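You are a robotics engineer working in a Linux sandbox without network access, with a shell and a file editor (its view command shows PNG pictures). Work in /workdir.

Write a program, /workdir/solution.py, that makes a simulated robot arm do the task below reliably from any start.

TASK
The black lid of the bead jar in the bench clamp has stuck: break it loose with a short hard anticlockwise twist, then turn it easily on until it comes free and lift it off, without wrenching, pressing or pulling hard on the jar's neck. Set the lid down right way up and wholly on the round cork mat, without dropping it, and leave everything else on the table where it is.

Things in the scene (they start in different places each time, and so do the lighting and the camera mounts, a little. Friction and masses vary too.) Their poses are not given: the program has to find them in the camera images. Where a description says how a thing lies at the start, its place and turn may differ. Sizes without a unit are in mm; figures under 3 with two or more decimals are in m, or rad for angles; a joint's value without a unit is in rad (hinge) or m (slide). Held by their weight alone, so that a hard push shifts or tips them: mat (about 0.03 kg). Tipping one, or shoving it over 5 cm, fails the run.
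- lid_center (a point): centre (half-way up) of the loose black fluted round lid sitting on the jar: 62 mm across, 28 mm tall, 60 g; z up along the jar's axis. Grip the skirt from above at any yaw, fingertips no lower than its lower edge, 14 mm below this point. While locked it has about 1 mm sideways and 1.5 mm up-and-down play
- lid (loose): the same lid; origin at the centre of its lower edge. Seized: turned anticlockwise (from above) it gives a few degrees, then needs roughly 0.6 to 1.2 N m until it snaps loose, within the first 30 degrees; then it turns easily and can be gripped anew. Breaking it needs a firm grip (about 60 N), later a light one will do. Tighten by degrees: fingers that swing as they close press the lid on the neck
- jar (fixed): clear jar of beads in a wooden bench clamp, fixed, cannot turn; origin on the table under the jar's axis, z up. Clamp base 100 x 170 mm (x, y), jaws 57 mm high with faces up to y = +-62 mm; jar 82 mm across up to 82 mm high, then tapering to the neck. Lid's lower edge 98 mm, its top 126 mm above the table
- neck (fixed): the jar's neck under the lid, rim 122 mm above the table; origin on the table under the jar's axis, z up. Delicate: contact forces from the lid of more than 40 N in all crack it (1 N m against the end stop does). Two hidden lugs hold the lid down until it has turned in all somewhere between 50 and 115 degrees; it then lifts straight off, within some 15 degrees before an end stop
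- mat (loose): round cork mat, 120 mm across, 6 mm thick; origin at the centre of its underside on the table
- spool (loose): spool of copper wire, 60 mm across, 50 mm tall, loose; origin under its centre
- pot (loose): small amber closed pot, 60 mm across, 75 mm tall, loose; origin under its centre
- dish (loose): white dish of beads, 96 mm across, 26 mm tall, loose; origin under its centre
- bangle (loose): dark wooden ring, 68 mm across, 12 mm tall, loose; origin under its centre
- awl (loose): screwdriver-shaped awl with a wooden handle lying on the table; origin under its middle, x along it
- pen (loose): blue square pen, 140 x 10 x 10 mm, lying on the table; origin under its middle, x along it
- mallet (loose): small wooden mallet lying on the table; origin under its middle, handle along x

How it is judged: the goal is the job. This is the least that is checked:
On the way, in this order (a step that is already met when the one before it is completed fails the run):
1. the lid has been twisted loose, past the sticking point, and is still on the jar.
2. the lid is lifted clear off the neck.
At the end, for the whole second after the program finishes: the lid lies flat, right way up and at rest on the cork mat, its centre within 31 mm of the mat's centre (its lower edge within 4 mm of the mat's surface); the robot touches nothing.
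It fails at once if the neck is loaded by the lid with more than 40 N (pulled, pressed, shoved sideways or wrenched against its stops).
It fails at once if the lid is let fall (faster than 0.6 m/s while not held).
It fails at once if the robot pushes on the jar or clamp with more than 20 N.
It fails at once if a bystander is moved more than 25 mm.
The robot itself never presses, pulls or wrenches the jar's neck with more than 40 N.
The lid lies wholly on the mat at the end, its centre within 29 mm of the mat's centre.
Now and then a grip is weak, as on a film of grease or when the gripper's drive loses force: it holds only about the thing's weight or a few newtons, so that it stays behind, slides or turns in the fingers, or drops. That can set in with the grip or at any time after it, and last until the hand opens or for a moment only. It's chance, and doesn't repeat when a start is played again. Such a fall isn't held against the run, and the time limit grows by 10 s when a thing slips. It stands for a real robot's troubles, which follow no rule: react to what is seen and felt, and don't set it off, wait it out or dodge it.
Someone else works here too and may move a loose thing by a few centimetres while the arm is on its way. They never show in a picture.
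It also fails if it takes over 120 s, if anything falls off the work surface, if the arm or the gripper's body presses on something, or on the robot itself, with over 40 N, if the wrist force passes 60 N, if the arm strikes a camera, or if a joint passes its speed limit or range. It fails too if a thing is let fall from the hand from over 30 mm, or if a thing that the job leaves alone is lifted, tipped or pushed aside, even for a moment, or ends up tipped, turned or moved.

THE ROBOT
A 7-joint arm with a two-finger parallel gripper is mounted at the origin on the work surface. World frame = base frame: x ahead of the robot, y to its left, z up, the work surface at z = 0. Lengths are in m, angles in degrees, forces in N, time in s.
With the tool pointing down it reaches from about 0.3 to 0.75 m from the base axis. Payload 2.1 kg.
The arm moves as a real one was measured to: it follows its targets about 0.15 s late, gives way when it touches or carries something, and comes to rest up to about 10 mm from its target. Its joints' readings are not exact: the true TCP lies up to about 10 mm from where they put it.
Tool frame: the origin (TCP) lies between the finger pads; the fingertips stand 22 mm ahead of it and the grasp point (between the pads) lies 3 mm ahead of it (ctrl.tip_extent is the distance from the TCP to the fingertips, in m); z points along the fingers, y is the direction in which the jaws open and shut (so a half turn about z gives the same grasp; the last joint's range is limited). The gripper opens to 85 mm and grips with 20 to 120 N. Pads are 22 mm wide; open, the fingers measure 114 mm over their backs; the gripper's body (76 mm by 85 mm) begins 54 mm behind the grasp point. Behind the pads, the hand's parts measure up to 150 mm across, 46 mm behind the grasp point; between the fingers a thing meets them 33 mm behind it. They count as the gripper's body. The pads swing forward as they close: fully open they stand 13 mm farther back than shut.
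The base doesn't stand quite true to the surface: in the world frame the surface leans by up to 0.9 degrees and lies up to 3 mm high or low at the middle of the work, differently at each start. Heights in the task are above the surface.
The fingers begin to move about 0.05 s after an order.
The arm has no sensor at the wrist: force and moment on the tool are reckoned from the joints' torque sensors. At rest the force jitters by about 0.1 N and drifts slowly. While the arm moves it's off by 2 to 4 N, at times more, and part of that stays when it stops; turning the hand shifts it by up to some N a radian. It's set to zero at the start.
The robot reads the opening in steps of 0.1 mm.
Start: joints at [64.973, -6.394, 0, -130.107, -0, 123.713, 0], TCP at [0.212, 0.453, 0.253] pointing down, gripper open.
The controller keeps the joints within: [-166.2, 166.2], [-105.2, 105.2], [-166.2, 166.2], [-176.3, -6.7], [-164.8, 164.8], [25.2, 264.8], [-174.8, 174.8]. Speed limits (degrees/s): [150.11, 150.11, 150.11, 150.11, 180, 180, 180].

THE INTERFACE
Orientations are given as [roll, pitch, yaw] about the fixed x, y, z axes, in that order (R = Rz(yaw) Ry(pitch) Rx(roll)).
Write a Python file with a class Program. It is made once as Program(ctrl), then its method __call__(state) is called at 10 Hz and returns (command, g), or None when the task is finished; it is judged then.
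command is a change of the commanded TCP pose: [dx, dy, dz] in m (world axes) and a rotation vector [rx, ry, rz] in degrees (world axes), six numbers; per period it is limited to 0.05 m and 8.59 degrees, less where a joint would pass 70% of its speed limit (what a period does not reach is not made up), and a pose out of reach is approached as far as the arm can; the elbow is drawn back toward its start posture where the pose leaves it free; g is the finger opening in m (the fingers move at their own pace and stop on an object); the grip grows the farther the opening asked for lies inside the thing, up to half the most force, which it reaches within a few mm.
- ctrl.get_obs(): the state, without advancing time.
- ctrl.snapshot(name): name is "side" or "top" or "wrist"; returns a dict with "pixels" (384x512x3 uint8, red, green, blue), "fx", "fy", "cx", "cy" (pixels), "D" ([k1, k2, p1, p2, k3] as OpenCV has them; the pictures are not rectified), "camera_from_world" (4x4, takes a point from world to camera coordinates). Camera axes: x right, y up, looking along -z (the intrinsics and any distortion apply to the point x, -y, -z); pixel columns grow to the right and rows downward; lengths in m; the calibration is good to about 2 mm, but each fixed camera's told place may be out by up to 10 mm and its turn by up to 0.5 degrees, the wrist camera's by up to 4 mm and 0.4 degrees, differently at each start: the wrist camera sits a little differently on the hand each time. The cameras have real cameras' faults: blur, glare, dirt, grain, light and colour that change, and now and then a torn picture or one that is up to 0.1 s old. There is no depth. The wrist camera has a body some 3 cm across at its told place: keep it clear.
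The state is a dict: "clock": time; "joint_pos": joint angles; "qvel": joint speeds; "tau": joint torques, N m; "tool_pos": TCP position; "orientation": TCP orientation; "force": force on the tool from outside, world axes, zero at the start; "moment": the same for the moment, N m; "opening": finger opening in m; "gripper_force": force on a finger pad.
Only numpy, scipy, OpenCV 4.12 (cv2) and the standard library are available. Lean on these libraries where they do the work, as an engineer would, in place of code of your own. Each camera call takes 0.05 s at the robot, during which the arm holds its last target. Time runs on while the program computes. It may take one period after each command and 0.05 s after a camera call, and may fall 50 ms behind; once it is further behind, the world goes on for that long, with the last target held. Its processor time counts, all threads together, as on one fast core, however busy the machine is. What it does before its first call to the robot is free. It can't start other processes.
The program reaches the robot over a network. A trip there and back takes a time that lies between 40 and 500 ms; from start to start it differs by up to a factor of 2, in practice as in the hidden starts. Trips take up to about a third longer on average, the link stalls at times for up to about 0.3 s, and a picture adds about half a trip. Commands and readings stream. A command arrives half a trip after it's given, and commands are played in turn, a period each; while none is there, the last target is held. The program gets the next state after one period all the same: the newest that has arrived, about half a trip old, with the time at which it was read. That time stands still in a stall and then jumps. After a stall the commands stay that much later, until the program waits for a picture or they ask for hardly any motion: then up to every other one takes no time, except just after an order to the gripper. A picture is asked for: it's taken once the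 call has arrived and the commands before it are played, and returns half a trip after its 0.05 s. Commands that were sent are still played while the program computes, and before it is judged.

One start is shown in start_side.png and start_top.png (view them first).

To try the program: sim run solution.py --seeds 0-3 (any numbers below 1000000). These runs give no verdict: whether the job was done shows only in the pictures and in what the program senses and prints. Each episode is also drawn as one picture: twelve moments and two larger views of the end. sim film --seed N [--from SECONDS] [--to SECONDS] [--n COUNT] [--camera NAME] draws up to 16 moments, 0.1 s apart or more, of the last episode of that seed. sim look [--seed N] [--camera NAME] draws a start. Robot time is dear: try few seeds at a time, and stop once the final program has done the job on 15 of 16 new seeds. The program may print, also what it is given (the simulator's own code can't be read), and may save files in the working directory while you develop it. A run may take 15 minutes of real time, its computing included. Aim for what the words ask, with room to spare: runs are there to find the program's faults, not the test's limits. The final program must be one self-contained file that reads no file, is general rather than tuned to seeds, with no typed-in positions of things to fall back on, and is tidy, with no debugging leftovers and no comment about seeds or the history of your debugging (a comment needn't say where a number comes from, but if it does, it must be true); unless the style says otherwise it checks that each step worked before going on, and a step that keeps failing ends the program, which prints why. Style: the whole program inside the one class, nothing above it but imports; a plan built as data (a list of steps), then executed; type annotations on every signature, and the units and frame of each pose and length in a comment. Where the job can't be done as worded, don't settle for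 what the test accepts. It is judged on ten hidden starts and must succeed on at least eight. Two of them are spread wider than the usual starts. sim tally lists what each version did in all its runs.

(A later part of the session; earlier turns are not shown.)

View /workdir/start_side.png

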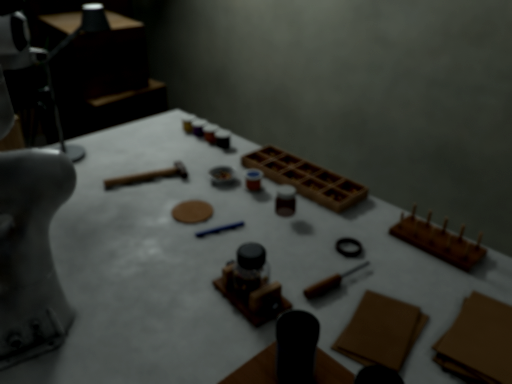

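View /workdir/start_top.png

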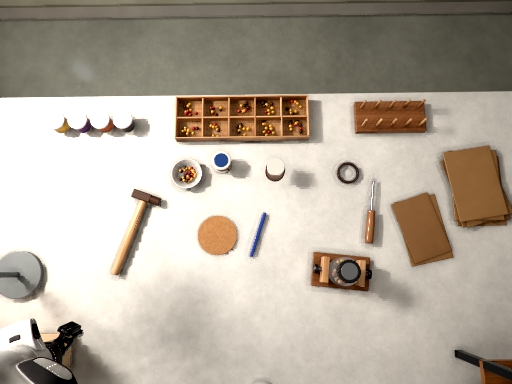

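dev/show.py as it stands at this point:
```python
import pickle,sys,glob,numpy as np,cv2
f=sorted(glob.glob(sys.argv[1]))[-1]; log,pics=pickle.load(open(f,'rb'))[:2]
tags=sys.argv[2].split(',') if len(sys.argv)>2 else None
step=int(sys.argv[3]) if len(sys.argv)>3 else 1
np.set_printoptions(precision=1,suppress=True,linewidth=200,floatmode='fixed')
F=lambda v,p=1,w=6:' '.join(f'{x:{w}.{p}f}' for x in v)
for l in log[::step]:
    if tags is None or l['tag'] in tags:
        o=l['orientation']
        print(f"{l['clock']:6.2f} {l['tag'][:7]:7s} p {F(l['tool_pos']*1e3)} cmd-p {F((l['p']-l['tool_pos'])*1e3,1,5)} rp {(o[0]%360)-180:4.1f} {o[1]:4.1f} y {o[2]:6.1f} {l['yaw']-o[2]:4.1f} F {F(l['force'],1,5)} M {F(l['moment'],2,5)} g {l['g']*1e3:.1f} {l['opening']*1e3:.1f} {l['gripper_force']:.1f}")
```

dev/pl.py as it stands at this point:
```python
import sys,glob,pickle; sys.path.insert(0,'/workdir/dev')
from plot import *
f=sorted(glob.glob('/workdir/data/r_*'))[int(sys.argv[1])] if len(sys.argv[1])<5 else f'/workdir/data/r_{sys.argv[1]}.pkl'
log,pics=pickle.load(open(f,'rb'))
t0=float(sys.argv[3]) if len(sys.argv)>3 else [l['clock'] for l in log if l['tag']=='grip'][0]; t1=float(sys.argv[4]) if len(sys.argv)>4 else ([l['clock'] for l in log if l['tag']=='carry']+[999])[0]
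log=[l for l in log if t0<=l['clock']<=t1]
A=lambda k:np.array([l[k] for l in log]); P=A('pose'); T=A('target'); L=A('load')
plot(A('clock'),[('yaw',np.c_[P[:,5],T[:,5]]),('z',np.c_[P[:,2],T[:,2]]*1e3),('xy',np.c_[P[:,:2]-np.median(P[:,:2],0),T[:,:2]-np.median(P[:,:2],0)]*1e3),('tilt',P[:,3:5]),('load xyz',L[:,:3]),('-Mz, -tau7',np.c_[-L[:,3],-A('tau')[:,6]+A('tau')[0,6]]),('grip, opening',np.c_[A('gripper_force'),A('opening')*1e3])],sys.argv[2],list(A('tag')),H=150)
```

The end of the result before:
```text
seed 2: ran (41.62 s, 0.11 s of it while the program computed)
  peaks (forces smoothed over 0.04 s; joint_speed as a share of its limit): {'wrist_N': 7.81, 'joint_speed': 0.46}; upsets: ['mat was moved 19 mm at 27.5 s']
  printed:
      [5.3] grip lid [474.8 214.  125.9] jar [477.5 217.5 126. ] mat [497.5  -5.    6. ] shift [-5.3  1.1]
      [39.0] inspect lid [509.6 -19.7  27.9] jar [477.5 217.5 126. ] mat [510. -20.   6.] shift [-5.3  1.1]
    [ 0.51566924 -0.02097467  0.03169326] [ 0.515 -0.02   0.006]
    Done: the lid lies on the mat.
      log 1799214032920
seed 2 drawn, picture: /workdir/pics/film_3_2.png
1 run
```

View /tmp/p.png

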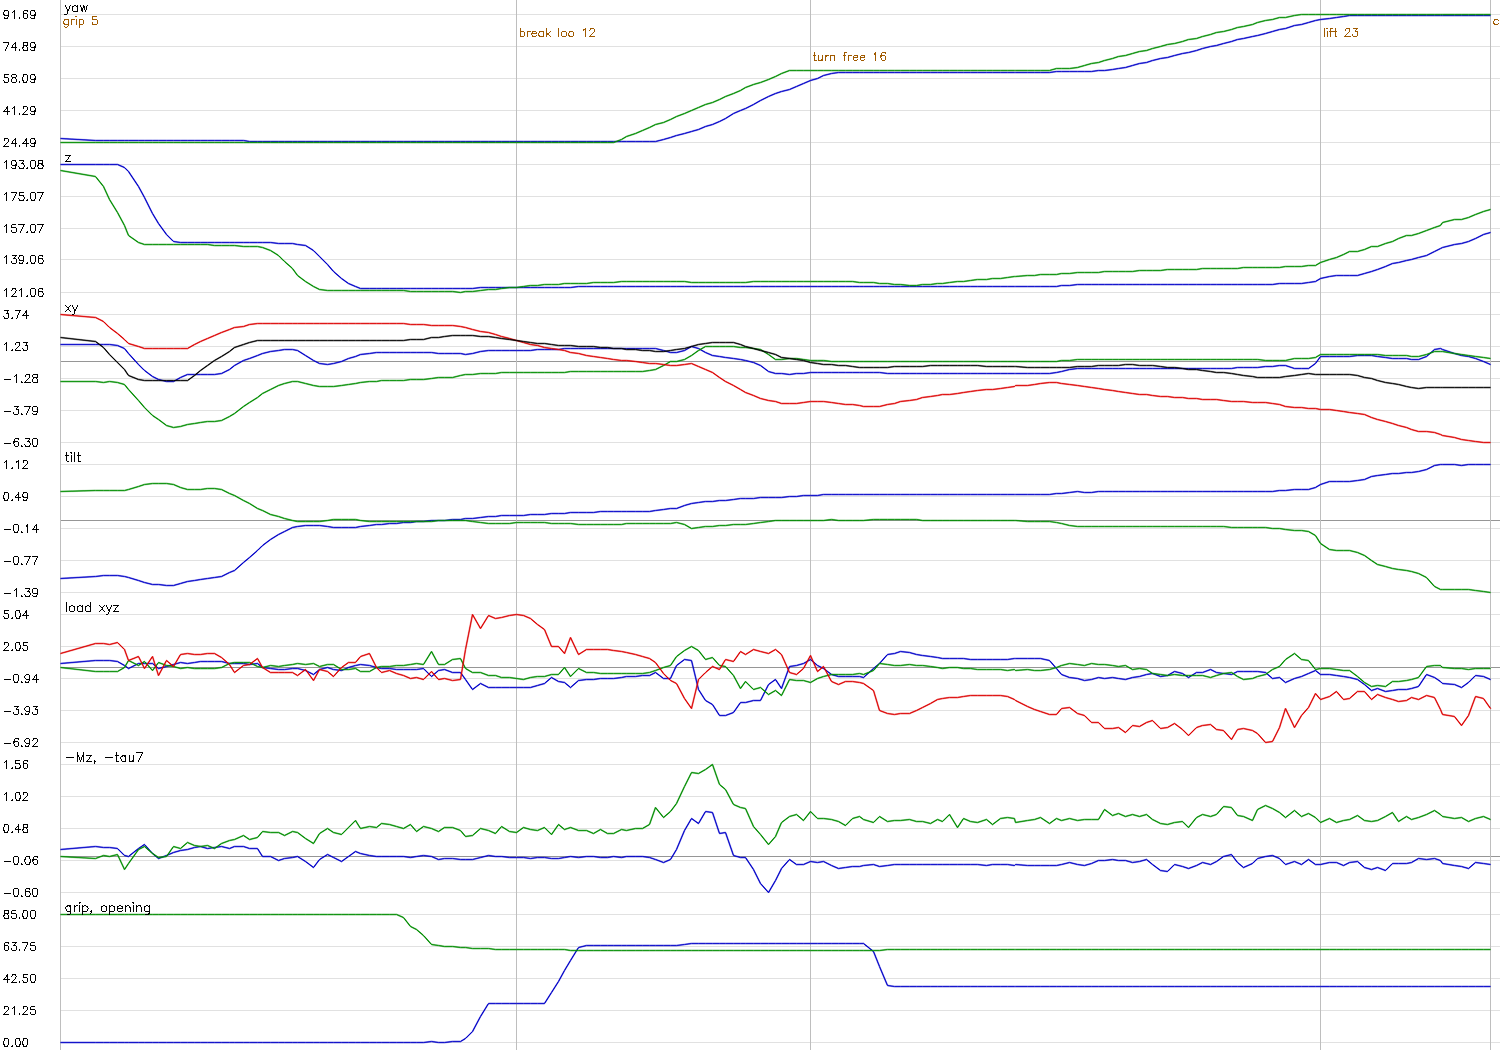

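View /workdir/pics/film_3_2.png

```bash
cd /workdir; cat > dev/pics.py <<'E'
import sys,glob,pickle,cv2,numpy as np
fs=sorted(glob.glob('/workdir/data/r_*')); ims=[]
for a in sys.argv[2:]:
    log,pics=pickle.load(open(fs[int(a)] if len(a)<5 else f'/workdir/data/r_{a}.pkl','rb'))
    for p in pics:
        im=p['pixels'][:,:,::-1].copy(); cv2.putText(im,f"{p['tag']} {p['s']['clock']:.1f}",(5,15),0,.5,(0,255,255)); ims.append(im)
c=3 if len(ims)<=9 else 4
while len(ims)%c: ims.append(ims[0]*0)
cv2.imwrite(sys.argv[1],np.vstack([np.hstack(ims[i:i+c]) for i in range(0,len(ims),c)]))
E
python3 dev/pics.py /tmp/w.png -1; python3 dev/show.py 'data/r_*' 'break loose,turn free' | cut -c1-170 | sed -n '14,200p'
```

View /tmp/w.png

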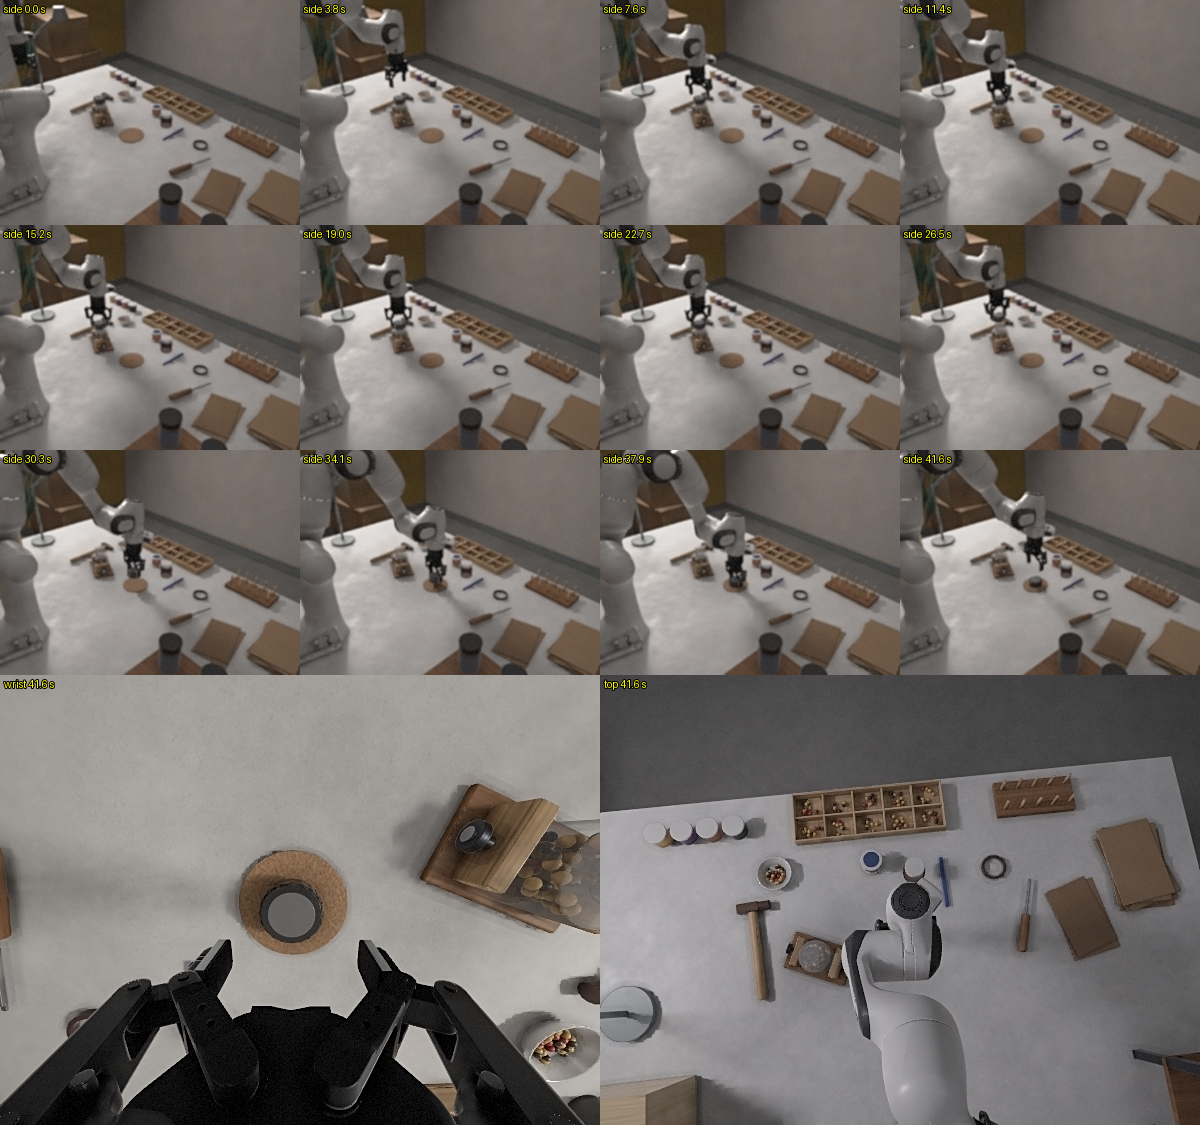

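```text
 13.13 break l p  474.7  214.7  123.9 cmd-p  -0.8   1.8   2.5 rp  0.1 -0.1 y   24.5 -0.1 F  -1.9  -4.1   3.6 M -0.15  0.09 -0.16 g 58.9 60.7 64.0
 13.22 break l p  474.7  214.7  123.9 cmd-p  -0.9   1.8   2.7 rp  0.1 -0.1 y   24.5 -0.1 F  -1.8  -4.1   3.5 M -0.14  0.09 -0.18 g 58.9 60.7 64.0
 13.33 break l p  474.7  214.7  123.9 cmd-p  -0.9   1.7   2.8 rp  0.1 -0.1 y   24.5  1.4 F  -1.8  -4.2   3.4 M -0.15  0.07 -0.16 g 58.9 60.7 64.1
 13.42 break l p  474.7  214.7  124.0 cmd-p  -1.0   1.7   2.9 rp  0.1 -0.1 y   24.5  2.9 F  -1.8  -4.3   3.3 M -0.14  0.06 -0.17 g 58.9 60.7 64.1
 13.53 break l p  474.7  214.7  124.0 cmd-p  -1.1   1.7   3.0 rp  0.1 -0.1 y   24.5  4.4 F  -1.8  -4.1   3.1 M -0.14  0.04 -0.18 g 58.9 60.7 64.1
 13.64 break l p  474.7  214.7  124.0 cmd-p  -1.1   1.6   3.1 rp  0.2 -0.1 y   24.5  5.9 F  -1.6  -4.1   3.0 M -0.14  0.03 -0.17 g 58.9 60.7 64.2
 13.73 break l p  474.7  214.7  124.0 cmd-p  -1.2   1.6   3.2 rp  0.2 -0.1 y   24.5  7.4 F  -1.5  -4.1   2.8 M -0.13  0.02 -0.16 g 58.9 60.7 64.2
 13.82 break l p  474.7  214.9  124.0 cmd-p  -1.1   1.4   3.2 rp  0.2 -0.1 y   24.7  8.8 F  -0.4  -4.4   2.4 M -0.09 -0.04 -0.12 g 58.9 60.7 64.2
 13.93 break l p  474.5  215.2  124.0 cmd-p  -1.1   1.1   3.1 rp  0.2 -0.1 y   25.6  9.4 F  -0.2  -3.4   1.4 M -0.04  0.09 -0.06 g 58.9 60.7 64.3
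 14.03 break l p  474.4  215.5  124.0 cmd-p  -1.1   0.8   3.0 rp  0.2 -0.1 y   26.8  9.7 F  -1.3  -2.4   0.7 M  0.01  0.09 -0.12 g 58.9 60.7 64.3
 14.12 break l p  474.4  215.5  124.0 cmd-p  -1.0   0.9   2.9 rp  0.2 -0.2 y   28.0 10.0 F   0.4  -0.6   0.4 M  0.20 -0.17 -0.29 g 58.9 60.7 64.4
 14.24 break l p  474.6  215.7  124.1 cmd-p  -1.1   0.9   2.6 rp  0.2 -0.2 y   29.1 10.4 F   1.6  -0.5  -1.0 M  0.31 -0.29 -0.61 g 58.9 60.7 64.7
 14.34 break l p  474.9  216.0  124.2 cmd-p  -1.4   0.7   2.2 rp  0.2 -0.3 y   30.1 10.9 F   1.0   0.4  -1.9 M  0.41 -0.27 -0.82 g 58.9 60.7 65.2
 14.43 break l p  474.7  216.4  124.2 cmd-p  -1.3   0.5   2.1 rp  0.2 -0.3 y   31.2 11.3 F  -1.8  -0.6   0.8 M  0.32  0.33 -0.74 g 58.9 60.7 65.4
 14.54 break l p  474.4  216.7  124.2 cmd-p  -1.3   0.2   2.1 rp  0.3 -0.3 y   32.7 11.3 F  -2.3  -1.6   1.5 M  0.14  0.55 -0.93 g 58.9 60.7 65.5
 14.63 break l p  474.1  216.7  124.2 cmd-p  -1.3   0.3   2.1 rp  0.3 -0.3 y   33.8 11.7 F  -1.2  -0.3   2.0 M  0.19  0.63 -0.92 g 58.9 60.7 65.5
 14.74 break l p  474.1  216.7  124.2 cmd-p  -1.6   0.3   2.1 rp  0.3 -0.3 y   35.4 11.6 F  -2.2  -1.8   1.7 M  0.01  0.85 -0.56 g 58.9 60.7 65.6
 14.82 break l p  474.0  216.7  124.2 cmd-p  -1.9   0.3   2.2 rp  0.3 -0.3 y   37.0 11.5 F  -3.8  -3.1   2.6 M -0.01  0.86 -0.58 g 58.9 60.7 65.7
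 14.94 break l p  473.9  216.6  124.2 cmd-p  -2.2   0.3   2.2 rp  0.3 -0.3 y   39.2 10.8 F  -2.0  -2.5   2.5 M -0.19  0.79 -0.19 g 58.9 60.7 65.7
 15.04 break l p  473.9  216.6  124.2 cmd-p  -2.4   0.2   2.3 rp  0.3 -0.3 y   41.1 10.4 F  -3.3  -1.8   3.4 M -0.45  0.58 -0.16 g 58.9 60.7 65.7
 15.11 break l p  473.8  216.6  124.2 cmd-p  -2.5   0.1   2.4 rp  0.3 -0.3 y   42.3 10.7 F  -4.3  -1.8   3.1 M -0.31  0.59 -0.16 g 58.9 60.7 65.7
 15.22 break l p  473.6  216.5  124.2 cmd-p  -2.6   0.0   2.5 rp  0.3 -0.3 y   44.3 10.2 F  -2.7  -2.9   3.6 M -0.47  0.54  0.05 g 58.9 60.7 65.7
 15.32 break l p  473.4  216.4  124.2 cmd-p  -2.6  -0.0   2.7 rp  0.3 -0.4 y   46.1  9.9 F  -2.0  -1.9   3.4 M -0.44  0.55  0.29 g 58.9 60.7 65.7
 15.44 break l p  472.9  216.0  124.2 cmd-p  -2.3   0.1   2.8 rp  0.3 -0.3 y   48.3  9.2 F  -0.0  -2.4   3.2 M -0.57  0.21  0.43 g 58.9 60.7 65.6
 15.54 break l p  472.7  215.7  124.2 cmd-p  -2.2   0.3   2.9 rp  0.3 -0.3 y   49.9  9.1 F  -1.2  -1.4   3.6 M -0.51  0.11  0.23 g 58.9 60.7 65.6
 15.62 break l p  472.7  215.7  124.2 cmd-p  -2.3   0.1   3.0 rp  0.3 -0.4 y   50.9  9.6 F  -1.9  -2.0   3.1 M -0.60  0.30  0.03 g 58.9 60.7 65.6
 15.74 break l p  472.7  215.8  124.2 cmd-p  -2.3  -0.0   2.9 rp  0.3 -0.4 y   52.3  9.7 F   0.1  -2.2   1.4 M -0.27 -0.15 -0.12 g 58.9 60.7 65.5
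 15.84 break l p  472.7  215.7  124.2 cmd-p  -2.3  -0.1   2.9 rp  0.3 -0.4 y   53.7  8.3 F  -0.4  -0.3   1.2 M -0.29 -0.18 -0.03 g 58.9 60.7 65.5
 15.93 break l p  472.8  215.7  124.3 cmd-p  -2.3  -0.1   2.9 rp  0.3 -0.4 y   55.0  7.0 F  -0.2  -0.4   1.8 M -0.30 -0.21 -0.04 g 58.9 60.7 65.5
 16.04 turn fr p  472.8  215.6  124.3 cmd-p  -2.3  -0.2   2.9 rp  0.3 -0.4 y   56.6  5.4 F  -0.2  -1.3   3.0 M -0.33 -0.29 -0.08 g 58.9 60.7 65.5
 16.14 turn fr p  472.8  215.6  124.3 cmd-p  -2.3  -0.2   2.9 rp  0.3 -0.4 y   58.1  3.9 F   0.1  -1.3   1.5 M -0.25 -0.17 -0.07 g 59.3 60.7 65.5
 16.22 turn fr p  472.8  215.5  124.3 cmd-p  -2.3  -0.3   2.9 rp  0.3 -0.4 y   59.2  2.8 F   1.7  -2.8   2.0 M -0.21 -0.11 -0.09 g 59.6 60.7 65.5
 16.33 turn fr p  472.8  215.5  124.3 cmd-p  -2.4  -0.3   2.8 rp  0.3 -0.4 y   60.4  1.6 F   1.3  -1.5   0.6 M -0.17  0.01 -0.03 g 59.9 60.7 65.5
 16.44 turn fr p  472.8  215.5  124.3 cmd-p  -2.4  -0.3   2.7 rp  0.3 -0.4 y   60.8  1.2 F   1.7  -1.2   0.3 M -0.16  0.06  0.02 g 60.3 60.7 65.5
 16.54 turn fr p  472.8  215.5  124.3 cmd-p  -2.5  -0.4   2.5 rp  0.3 -0.4 y   61.0  1.0 F   1.9  -1.6   0.6 M -0.16  0.05  0.01 g 60.6 60.7 65.5
 16.64 turn fr p  472.8  215.5  124.3 cmd-p  -2.5  -0.4   2.4 rp  0.3 -0.4 y   61.1  0.9 F   1.5  -1.4   0.6 M -0.16  0.04 -0.00 g 60.9 60.7 65.5
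 16.73 turn fr p  472.8  215.5  124.3 cmd-p  -2.6  -0.5   2.3 rp  0.3 -0.4 y   61.1  0.9 F   1.6  -1.6   0.5 M -0.16  0.05 -0.00 g 61.3 60.7 65.5
 16.79 turn fr p  472.8  215.5  124.3 cmd-p  -2.7  -0.5   2.2 rp  0.3 -0.4 y   61.1  0.9 F   1.5  -1.7   0.4 M -0.17  0.06 -0.03 g 61.3 60.7 65.5
 16.93 turn fr p  472.8  215.5  124.3 cmd-p  -2.7  -0.5   2.1 rp  0.3 -0.4 y   61.1  0.9 F   1.8  -1.5  -0.3 M -0.09 -0.11 -0.04 g 61.3 60.8 60.4
 17.02 turn fr p  472.8  215.5  124.3 cmd-p  -2.6  -0.5   1.8 rp  0.3 -0.4 y   61.1  0.8 F   2.7  -1.2  -2.1 M  0.05 -0.22 -0.01 g 61.3 61.0 49.8
 17.14 turn fr p  472.8  215.5  124.2 cmd-p  -2.5  -0.4   1.5 rp  0.3 -0.4 y   61.2  0.8 F   2.9  -1.2  -2.4 M  0.04 -0.40 -0.02 g 61.3 61.3 37.8
 17.24 turn fr p  472.7  215.5  124.2 cmd-p  -2.3  -0.4   1.1 rp  0.3 -0.4 y   61.2  0.8 F   3.0  -1.3  -2.5 M  0.02 -0.43 -0.03 g 61.3 61.3 36.9
 17.32 turn fr p  472.7  215.5  124.2 cmd-p  -2.2  -0.4   0.8 rp  0.3 -0.4 y   61.2  0.8 F   3.0  -1.3  -2.4 M  0.02 -0.46 -0.03 g 61.3 61.3 36.9
 17.44 turn fr p  472.7  215.5  124.2 cmd-p  -2.1  -0.4   0.5 rp  0.3 -0.4 y   61.2  0.8 F   2.9  -1.4  -2.4 M  0.03 -0.44 -0.03 g 61.3 61.3 37.0
 17.54 turn fr p  472.7  215.5  124.2 cmd-p  -2.0  -0.4   0.7 rp  0.3 -0.4 y   61.2  0.8 F   2.9  -1.3  -2.1 M  0.01 -0.41 -0.04 g 61.3 61.3 37.0
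 17.63 turn fr p  472.7  215.5  124.2 cmd-p  -1.9  -0.3   1.0 rp  0.3 -0.4 y   61.2  0.8 F   2.8  -1.5  -1.8 M  0.01 -0.38 -0.03 g 61.3 61.3 37.0
 17.74 turn fr p  472.7  215.5  124.1 cmd-p  -1.8  -0.3   1.3 rp  0.3 -0.4 y   61.2  0.8 F   2.8  -1.5  -1.5 M  0.01 -0.36 -0.03 g 61.3 61.3 37.1
 17.84 turn fr p  472.7  215.5  124.1 cmd-p  -1.7  -0.3   1.7 rp  0.3 -0.5 y   61.2  0.8 F   2.5  -1.5  -1.1 M -0.02 -0.34 -0.04 g 61.3 61.3 37.1
 17.93 turn fr p  472.7  215.5  124.1 cmd-p  -1.7  -0.3   2.0 rp  0.3 -0.5 y   61.2  0.8 F   2.4  -1.5  -0.9 M -0.04 -0.33 -0.04 g 61.3 61.3 37.1
 18.02 turn fr p  472.7  215.5  124.1 cmd-p  -1.6  -0.3   2.4 rp  0.3 -0.5 y   61.2  0.8 F   2.4  -1.6  -0.8 M -0.03 -0.31 -0.04 g 61.3 61.3 37.1
 18.13 turn fr p  472.7  215.5  124.1 cmd-p  -1.5  -0.3   2.7 rp  0.3 -0.5 y   61.2  0.8 F   2.4  -1.5  -0.8 M -0.03 -0.31 -0.04 g 61.3 61.3 37.1
 18.23 turn fr p  472.7  215.5  124.1 cmd-p  -1.5  -0.3   3.1 rp  0.3 -0.5 y   61.2  0.8 F   2.4  -1.5  -0.8 M -0.04 -0.32 -0.04 g 61.3 61.3 37.1
 18.32 turn fr p  472.7  215.5  124.1 cmd-p  -1.4  -0.3   3.4 rp  0.3 -0.5 y   61.2  0.8 F   2.3  -1.5  -0.7 M -0.05 -0.30 -0.04 g 61.3 61.3 37.1
 18.43 turn fr p  472.7  215.5  124.1 cmd-p  -1.3  -0.3   3.8 rp  0.3 -0.5 y   61.2  0.8 F   2.2  -1.5  -0.7 M -0.06 -0.29 -0.03 g 61.3 61.3 37.1
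 18.54 turn fr p  472.7  215.5  124.1 cmd-p  -1.3  -0.3   4.1 rp  0.3 -0.5 y   61.2  0.8 F   2.3  -1.5  -0.7 M -0.06 -0.30 -0.03 g 61.3 61.3 37.1
 18.63 turn fr p  472.7  215.5  124.1 cmd-p  -1.2  -0.4   4.5 rp  0.3 -0.5 y   61.2  0.8 F   2.3  -1.4  -0.7 M -0.06 -0.30 -0.04 g 61.3 61.3 37.1
 18.74 turn fr p  472.7  215.5  124.1 cmd-p  -1.2  -0.4   4.8 rp  0.3 -0.5 y   61.2  0.8 F   2.3  -1.4  -0.7 M -0.07 -0.29 -0.04 g 61.3 61.3 37.1
 18.84 turn fr p  472.7  215.5  124.1 cmd-p  -1.1  -0.4   5.2 rp  0.3 -0.5 y   61.2  0.8 F   2.3  -1.5  -0.8 M -0.08 -0.29 -0.03 g 61.3 61.3 37.1
 18.94 turn fr p  472.7  215.5  124.1 cmd-p  -1.0  -0.4   5.5 rp  0.3 -0.5 y   61.2  0.8 F   2.3  -1.3  -1.1 M -0.07 -0.31 -0.03 g 61.3 61.3 37.1
 18.97 turn fr p  472.7  215.5  124.1 cmd-p  -1.0  -0.4   5.8 rp  0.3 -0.5 y   61.2  0.8 F   2.3  -1.2  -1.2 M -0.08 -0.31 -0.03 g 61.3 61.3 37.1
 19.13 turn fr p  472.8  215.5  124.1 cmd-p  -0.9  -0.4   6.0 rp  0.3 -0.5 y   61.2  0.8 F   2.3  -1.3  -1.8 M -0.06 -0.32 -0.03 g 61.3 61.3 37.1
 19.23 turn fr p  472.8  215.5  124.1 cmd-p  -0.8  -0.4   6.3 rp  0.3 -0.5 y   61.2  0.8 F   2.4  -1.3  -2.1 M -0.08 -0.32 -0.02 g 61.3 61.3 37.1
 19.32 turn fr p  472.8  215.5  124.2 cmd-p  -0.8  -0.5   6.5 rp  0.2 -0.5 y   61.2  0.8 F   2.4  -1.2  -2.2 M -0.09 -0.32 -0.02 g 61.3 61.3 37.0
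 19.44 turn fr p  472.8  215.5  124.2 cmd-p  -0.7  -0.5   6.6 rp  0.2 -0.5 y   61.2  0.8 F   2.5  -1.2  -2.5 M -0.07 -0.28 -0.01 g 61.3 61.3 37.0
 19.54 turn fr p  472.8  215.5  124.4 cmd-p  -0.8  -0.5   6.7 rp  0.2 -0.5 y   61.2  1.6 F   1.3  -0.8  -2.5 M -0.02 -0.11 -0.03 g 61.3 61.3 37.0
 19.62 turn fr p  472.9  215.5  124.6 cmd-p  -0.9  -0.5   6.7 rp  0.2 -0.5 y   61.2  1.6 F   0.0  -0.6  -1.9 M  0.01  0.01 -0.04 g 61.3 61.3 37.0
 19.73 turn fr p  473.0  215.6  124.9 cmd-p  -1.1  -0.5   6.7 rp  0.2 -0.5 y   61.2  1.6 F  -0.1  -1.0  -1.8 M  0.06  0.07 -0.07 g 61.3 61.3 37.0
 19.84 turn fr p  473.1  215.6  125.1 cmd-p  -1.3  -0.6   6.7 rp  0.2 -0.5 y   61.3  2.5 F   0.2  -0.9  -2.4 M  0.04  0.10 -0.04 g 61.3 61.3 37.0
 19.94 turn fr p  473.1  215.6  125.1 cmd-p  -1.4  -0.5   6.9 rp  0.2 -0.5 y   61.3  3.4 F   0.3  -0.6  -2.5 M  0.02  0.13 -0.02 g 61.3 61.3 37.0
 20.04 turn fr p  473.1  215.6  125.1 cmd-p  -1.5  -0.5   7.0 rp  0.2 -0.5 y   61.6  4.0 F  -0.1  -0.9  -3.3 M  0.05  0.12 -0.05 g 61.3 61.3 37.0
 20.14 turn fr p  473.1  215.6  125.1 cmd-p  -1.5  -0.5   7.2 rp  0.2 -0.6 y   61.9  4.6 F  -0.5  -1.4  -3.2 M  0.04  0.08 -0.11 g 61.3 61.3 37.0
 20.23 turn fr p  473.1  215.6  125.1 cmd-p  -1.6  -0.5   7.3 rp  0.2 -0.6 y   62.0  5.4 F  -0.5  -1.1  -3.8 M  0.03  0.09 -0.10 g 61.3 61.3 37.0
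 20.34 turn fr p  473.1  215.6  125.2 cmd-p  -1.7  -0.4   7.4 rp  0.2 -0.6 y   62.4  5.9 F  -0.5  -1.4  -3.8 M  0.01  0.08 -0.11 g 61.3 61.3 36.9
 20.43 turn fr p  473.1  215.6  125.2 cmd-p  -1.8  -0.4   7.5 rp  0.2 -0.6 y   63.0  6.2 F  -0.1  -1.5  -3.7 M -0.01  0.08 -0.11 g 61.3 61.3 36.9
 20.53 turn fr p  473.1  215.6  125.2 cmd-p  -1.9  -0.4   7.5 rp  0.2 -0.6 y   63.8  6.3 F   0.7  -2.1  -4.2 M  0.02  0.12 -0.11 g 61.3 61.3 36.9
 20.63 turn fr p  473.1  215.6  125.2 cmd-p  -1.9  -0.4   7.7 rp  0.1 -0.6 y   64.7  6.3 F   0.5  -1.4  -3.5 M -0.06  0.07 -0.08 g 61.3 61.3 36.9
 20.73 turn fr p  473.1  215.6  125.2 cmd-p  -2.0  -0.4   7.8 rp  0.1 -0.6 y   65.5  6.4 F   0.4  -1.7  -3.6 M -0.05  0.04 -0.10 g 61.3 61.3 36.9
 20.82 turn fr p  473.1  215.6  125.2 cmd-p  -2.1  -0.4   7.9 rp  0.1 -0.6 y   66.4  6.4 F  -0.0  -1.8  -3.2 M -0.08  0.01 -0.12 g 61.3 61.3 36.9
 20.92 turn fr p  473.2  215.6  125.2 cmd-p  -2.1  -0.5   8.1 rp  0.1 -0.6 y   67.2  6.5 F   0.5  -0.9  -3.0 M -0.14 -0.01 -0.04 g 61.3 61.3 36.9
 21.03 turn fr p  473.2  215.6  125.2 cmd-p  -2.2  -0.5   8.2 rp  0.1 -0.6 y   68.2  6.4 F   1.1   0.4  -3.8 M -0.17  0.05  0.06 g 61.3 61.3 36.8
 21.12 turn fr p  473.2  215.6  125.2 cmd-p  -2.2  -0.6   8.3 rp  0.1 -0.6 y   69.1  6.4 F   0.8   0.5  -3.7 M -0.19  0.03  0.08 g 61.3 61.3 36.8
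 21.23 turn fr p  473.2  215.7  125.2 cmd-p  -2.3  -0.7   8.4 rp  0.1 -0.6 y   70.0  6.4 F  -0.3  -0.4  -3.4 M -0.18 -0.06 -0.04 g 61.3 61.3 36.8
 21.34 turn fr p  473.2  215.7  125.2 cmd-p  -2.3  -0.7   8.5 rp  0.1 -0.6 y   71.0  6.3 F   0.5  -0.4  -3.8 M -0.18 -0.01 -0.01 g 61.3 61.3 36.8
 21.43 turn fr p  473.2  215.7  125.2 cmd-p  -2.4  -0.8   8.6 rp  0.1 -0.6 y   71.7  6.5 F   1.4  -0.1  -4.4 M -0.19  0.06  0.03 g 61.3 61.3 36.8
 21.54 turn fr p  473.2  215.7  125.2 cmd-p  -2.4  -0.8   8.7 rp  0.1 -0.6 y   72.8  6.3 F   0.7  -0.7  -3.7 M -0.20 -0.04 -0.02 g 61.3 61.3 36.8
 21.62 turn fr p  473.2  215.7  125.2 cmd-p  -2.4  -0.9   8.8 rp  0.1 -0.6 y   73.5  6.5 F   1.3  -1.6  -3.5 M -0.19 -0.04 -0.07 g 61.3 61.3 36.8
 21.74 turn fr p  473.2  215.7  125.3 cmd-p  -2.5  -1.0   9.0 rp  0.0 -0.6 y   74.6  6.3 F   0.7  -1.1  -3.4 M -0.24 -0.09 -0.05 g 61.3 61.3 36.8
 21.82 turn fr p  473.2  215.7  125.3 cmd-p  -2.5  -1.0   9.0 rp  0.0 -0.6 y   75.3  6.5 F   1.3  -1.9  -3.9 M -0.19 -0.04 -0.08 g 61.3 61.3 36.8
 21.93 turn fr p  473.2  215.7  125.3 cmd-p  -2.5  -1.1   9.1 rp  0.0 -0.6 y   76.3  6.4 F   1.5  -3.2  -4.0 M -0.14 -0.02 -0.18 g 61.3 61.3 36.8
 22.04 turn fr p  473.2  215.7  125.3 cmd-p  -2.6  -1.1   9.1 rp  0.0 -0.6 y   77.3  6.3 F   1.2  -3.2  -4.8 M -0.13  0.01 -0.20 g 61.3 61.3 36.8
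 22.13 turn fr p  473.2  215.7  125.3 cmd-p  -2.6  -1.2   9.2 rp  0.0 -0.6 y   78.1  6.4 F   2.0  -1.8  -3.8 M -0.22 -0.04 -0.07 g 61.3 61.3 36.7
 22.22 turn fr p  473.2  215.7  125.3 cmd-p  -2.7  -1.2   9.3 rp -0.0 -0.6 y   78.9  6.5 F   1.9  -0.6  -3.8 M -0.27 -0.05  0.01 g 61.3 61.3 36.7
 22.34 turn fr p  473.2  215.7  125.4 cmd-p  -2.7  -1.3   9.4 rp -0.0 -0.6 y   80.0  6.3 F   1.4  -1.3  -4.0 M -0.26 -0.06 -0.06 g 61.3 61.3 36.7
 22.41 turn fr p  473.2  215.7  125.4 cmd-p  -2.7  -1.4   9.4 rp -0.0 -0.6 y   80.6  6.6 F   1.6  -2.5  -4.2 M -0.21 -0.06 -0.14 g 61.3 61.3 36.7
 22.53 turn fr p  473.3  215.6  125.4 cmd-p  -2.8  -1.4   9.4 rp -0.0 -0.6 y   81.7  6.4 F   0.8  -2.6  -5.1 M -0.17 -0.04 -0.17 g 61.3 61.3 36.7
 22.63 turn fr p  473.3  215.6  125.5 cmd-p  -2.9  -1.3   9.3 rp -0.1 -0.6 y   82.6  6.4 F  -0.3  -2.6  -5.0 M -0.07  0.08 -0.19 g 61.3 61.3 36.7
 22.73 turn fr p  473.3  215.6  125.6 cmd-p  -3.0  -1.3   9.3 rp -0.1 -0.6 y   83.5  6.4 F  -0.3  -1.5  -3.7 M -0.01  0.07 -0.14 g 61.3 61.3 36.7
 22.81 turn fr p  473.4  215.6  125.7 cmd-p  -3.2  -1.3   9.4 rp -0.1 -0.6 y   84.2  5.7 F  -0.6  -0.1  -2.0 M  0.15  0.18 -0.05 g 61.3 61.3 36.9
 22.94 turn fr p  473.2  215.7  126.1 cmd-p  -3.1  -1.3   9.2 rp -0.1 -0.6 y   85.4  5.4 F   0.2  -0.0  -3.7 M  0.26  0.08 -0.09 g 61.3 61.3 36.7
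 23.04 turn fr p  473.2  215.7  126.1 cmd-p  -3.1  -1.3   9.4 rp -0.1 -0.6 y   86.3  5.4 F  -0.5   0.3  -2.6 M  0.13  0.05 -0.04 g 61.3 61.3 36.8
 23.14 turn fr p  473.2  215.7  126.3 cmd-p  -3.2  -1.2   9.5 rp -0.2 -0.6 y   87.2  4.5 F  -1.0  -0.7  -1.8 M  0.13 -0.02 -0.11 g 61.3 61.3 36.8
 23.24 turn fr p  473.5  215.8  127.2 cmd-p  -3.5  -1.3   9.0 rp -0.3 -0.7 y   88.1  3.6 F  -0.0  -0.4  -0.5 M -0.07 -0.07 -0.03 g 61.3 61.3 37.0
```

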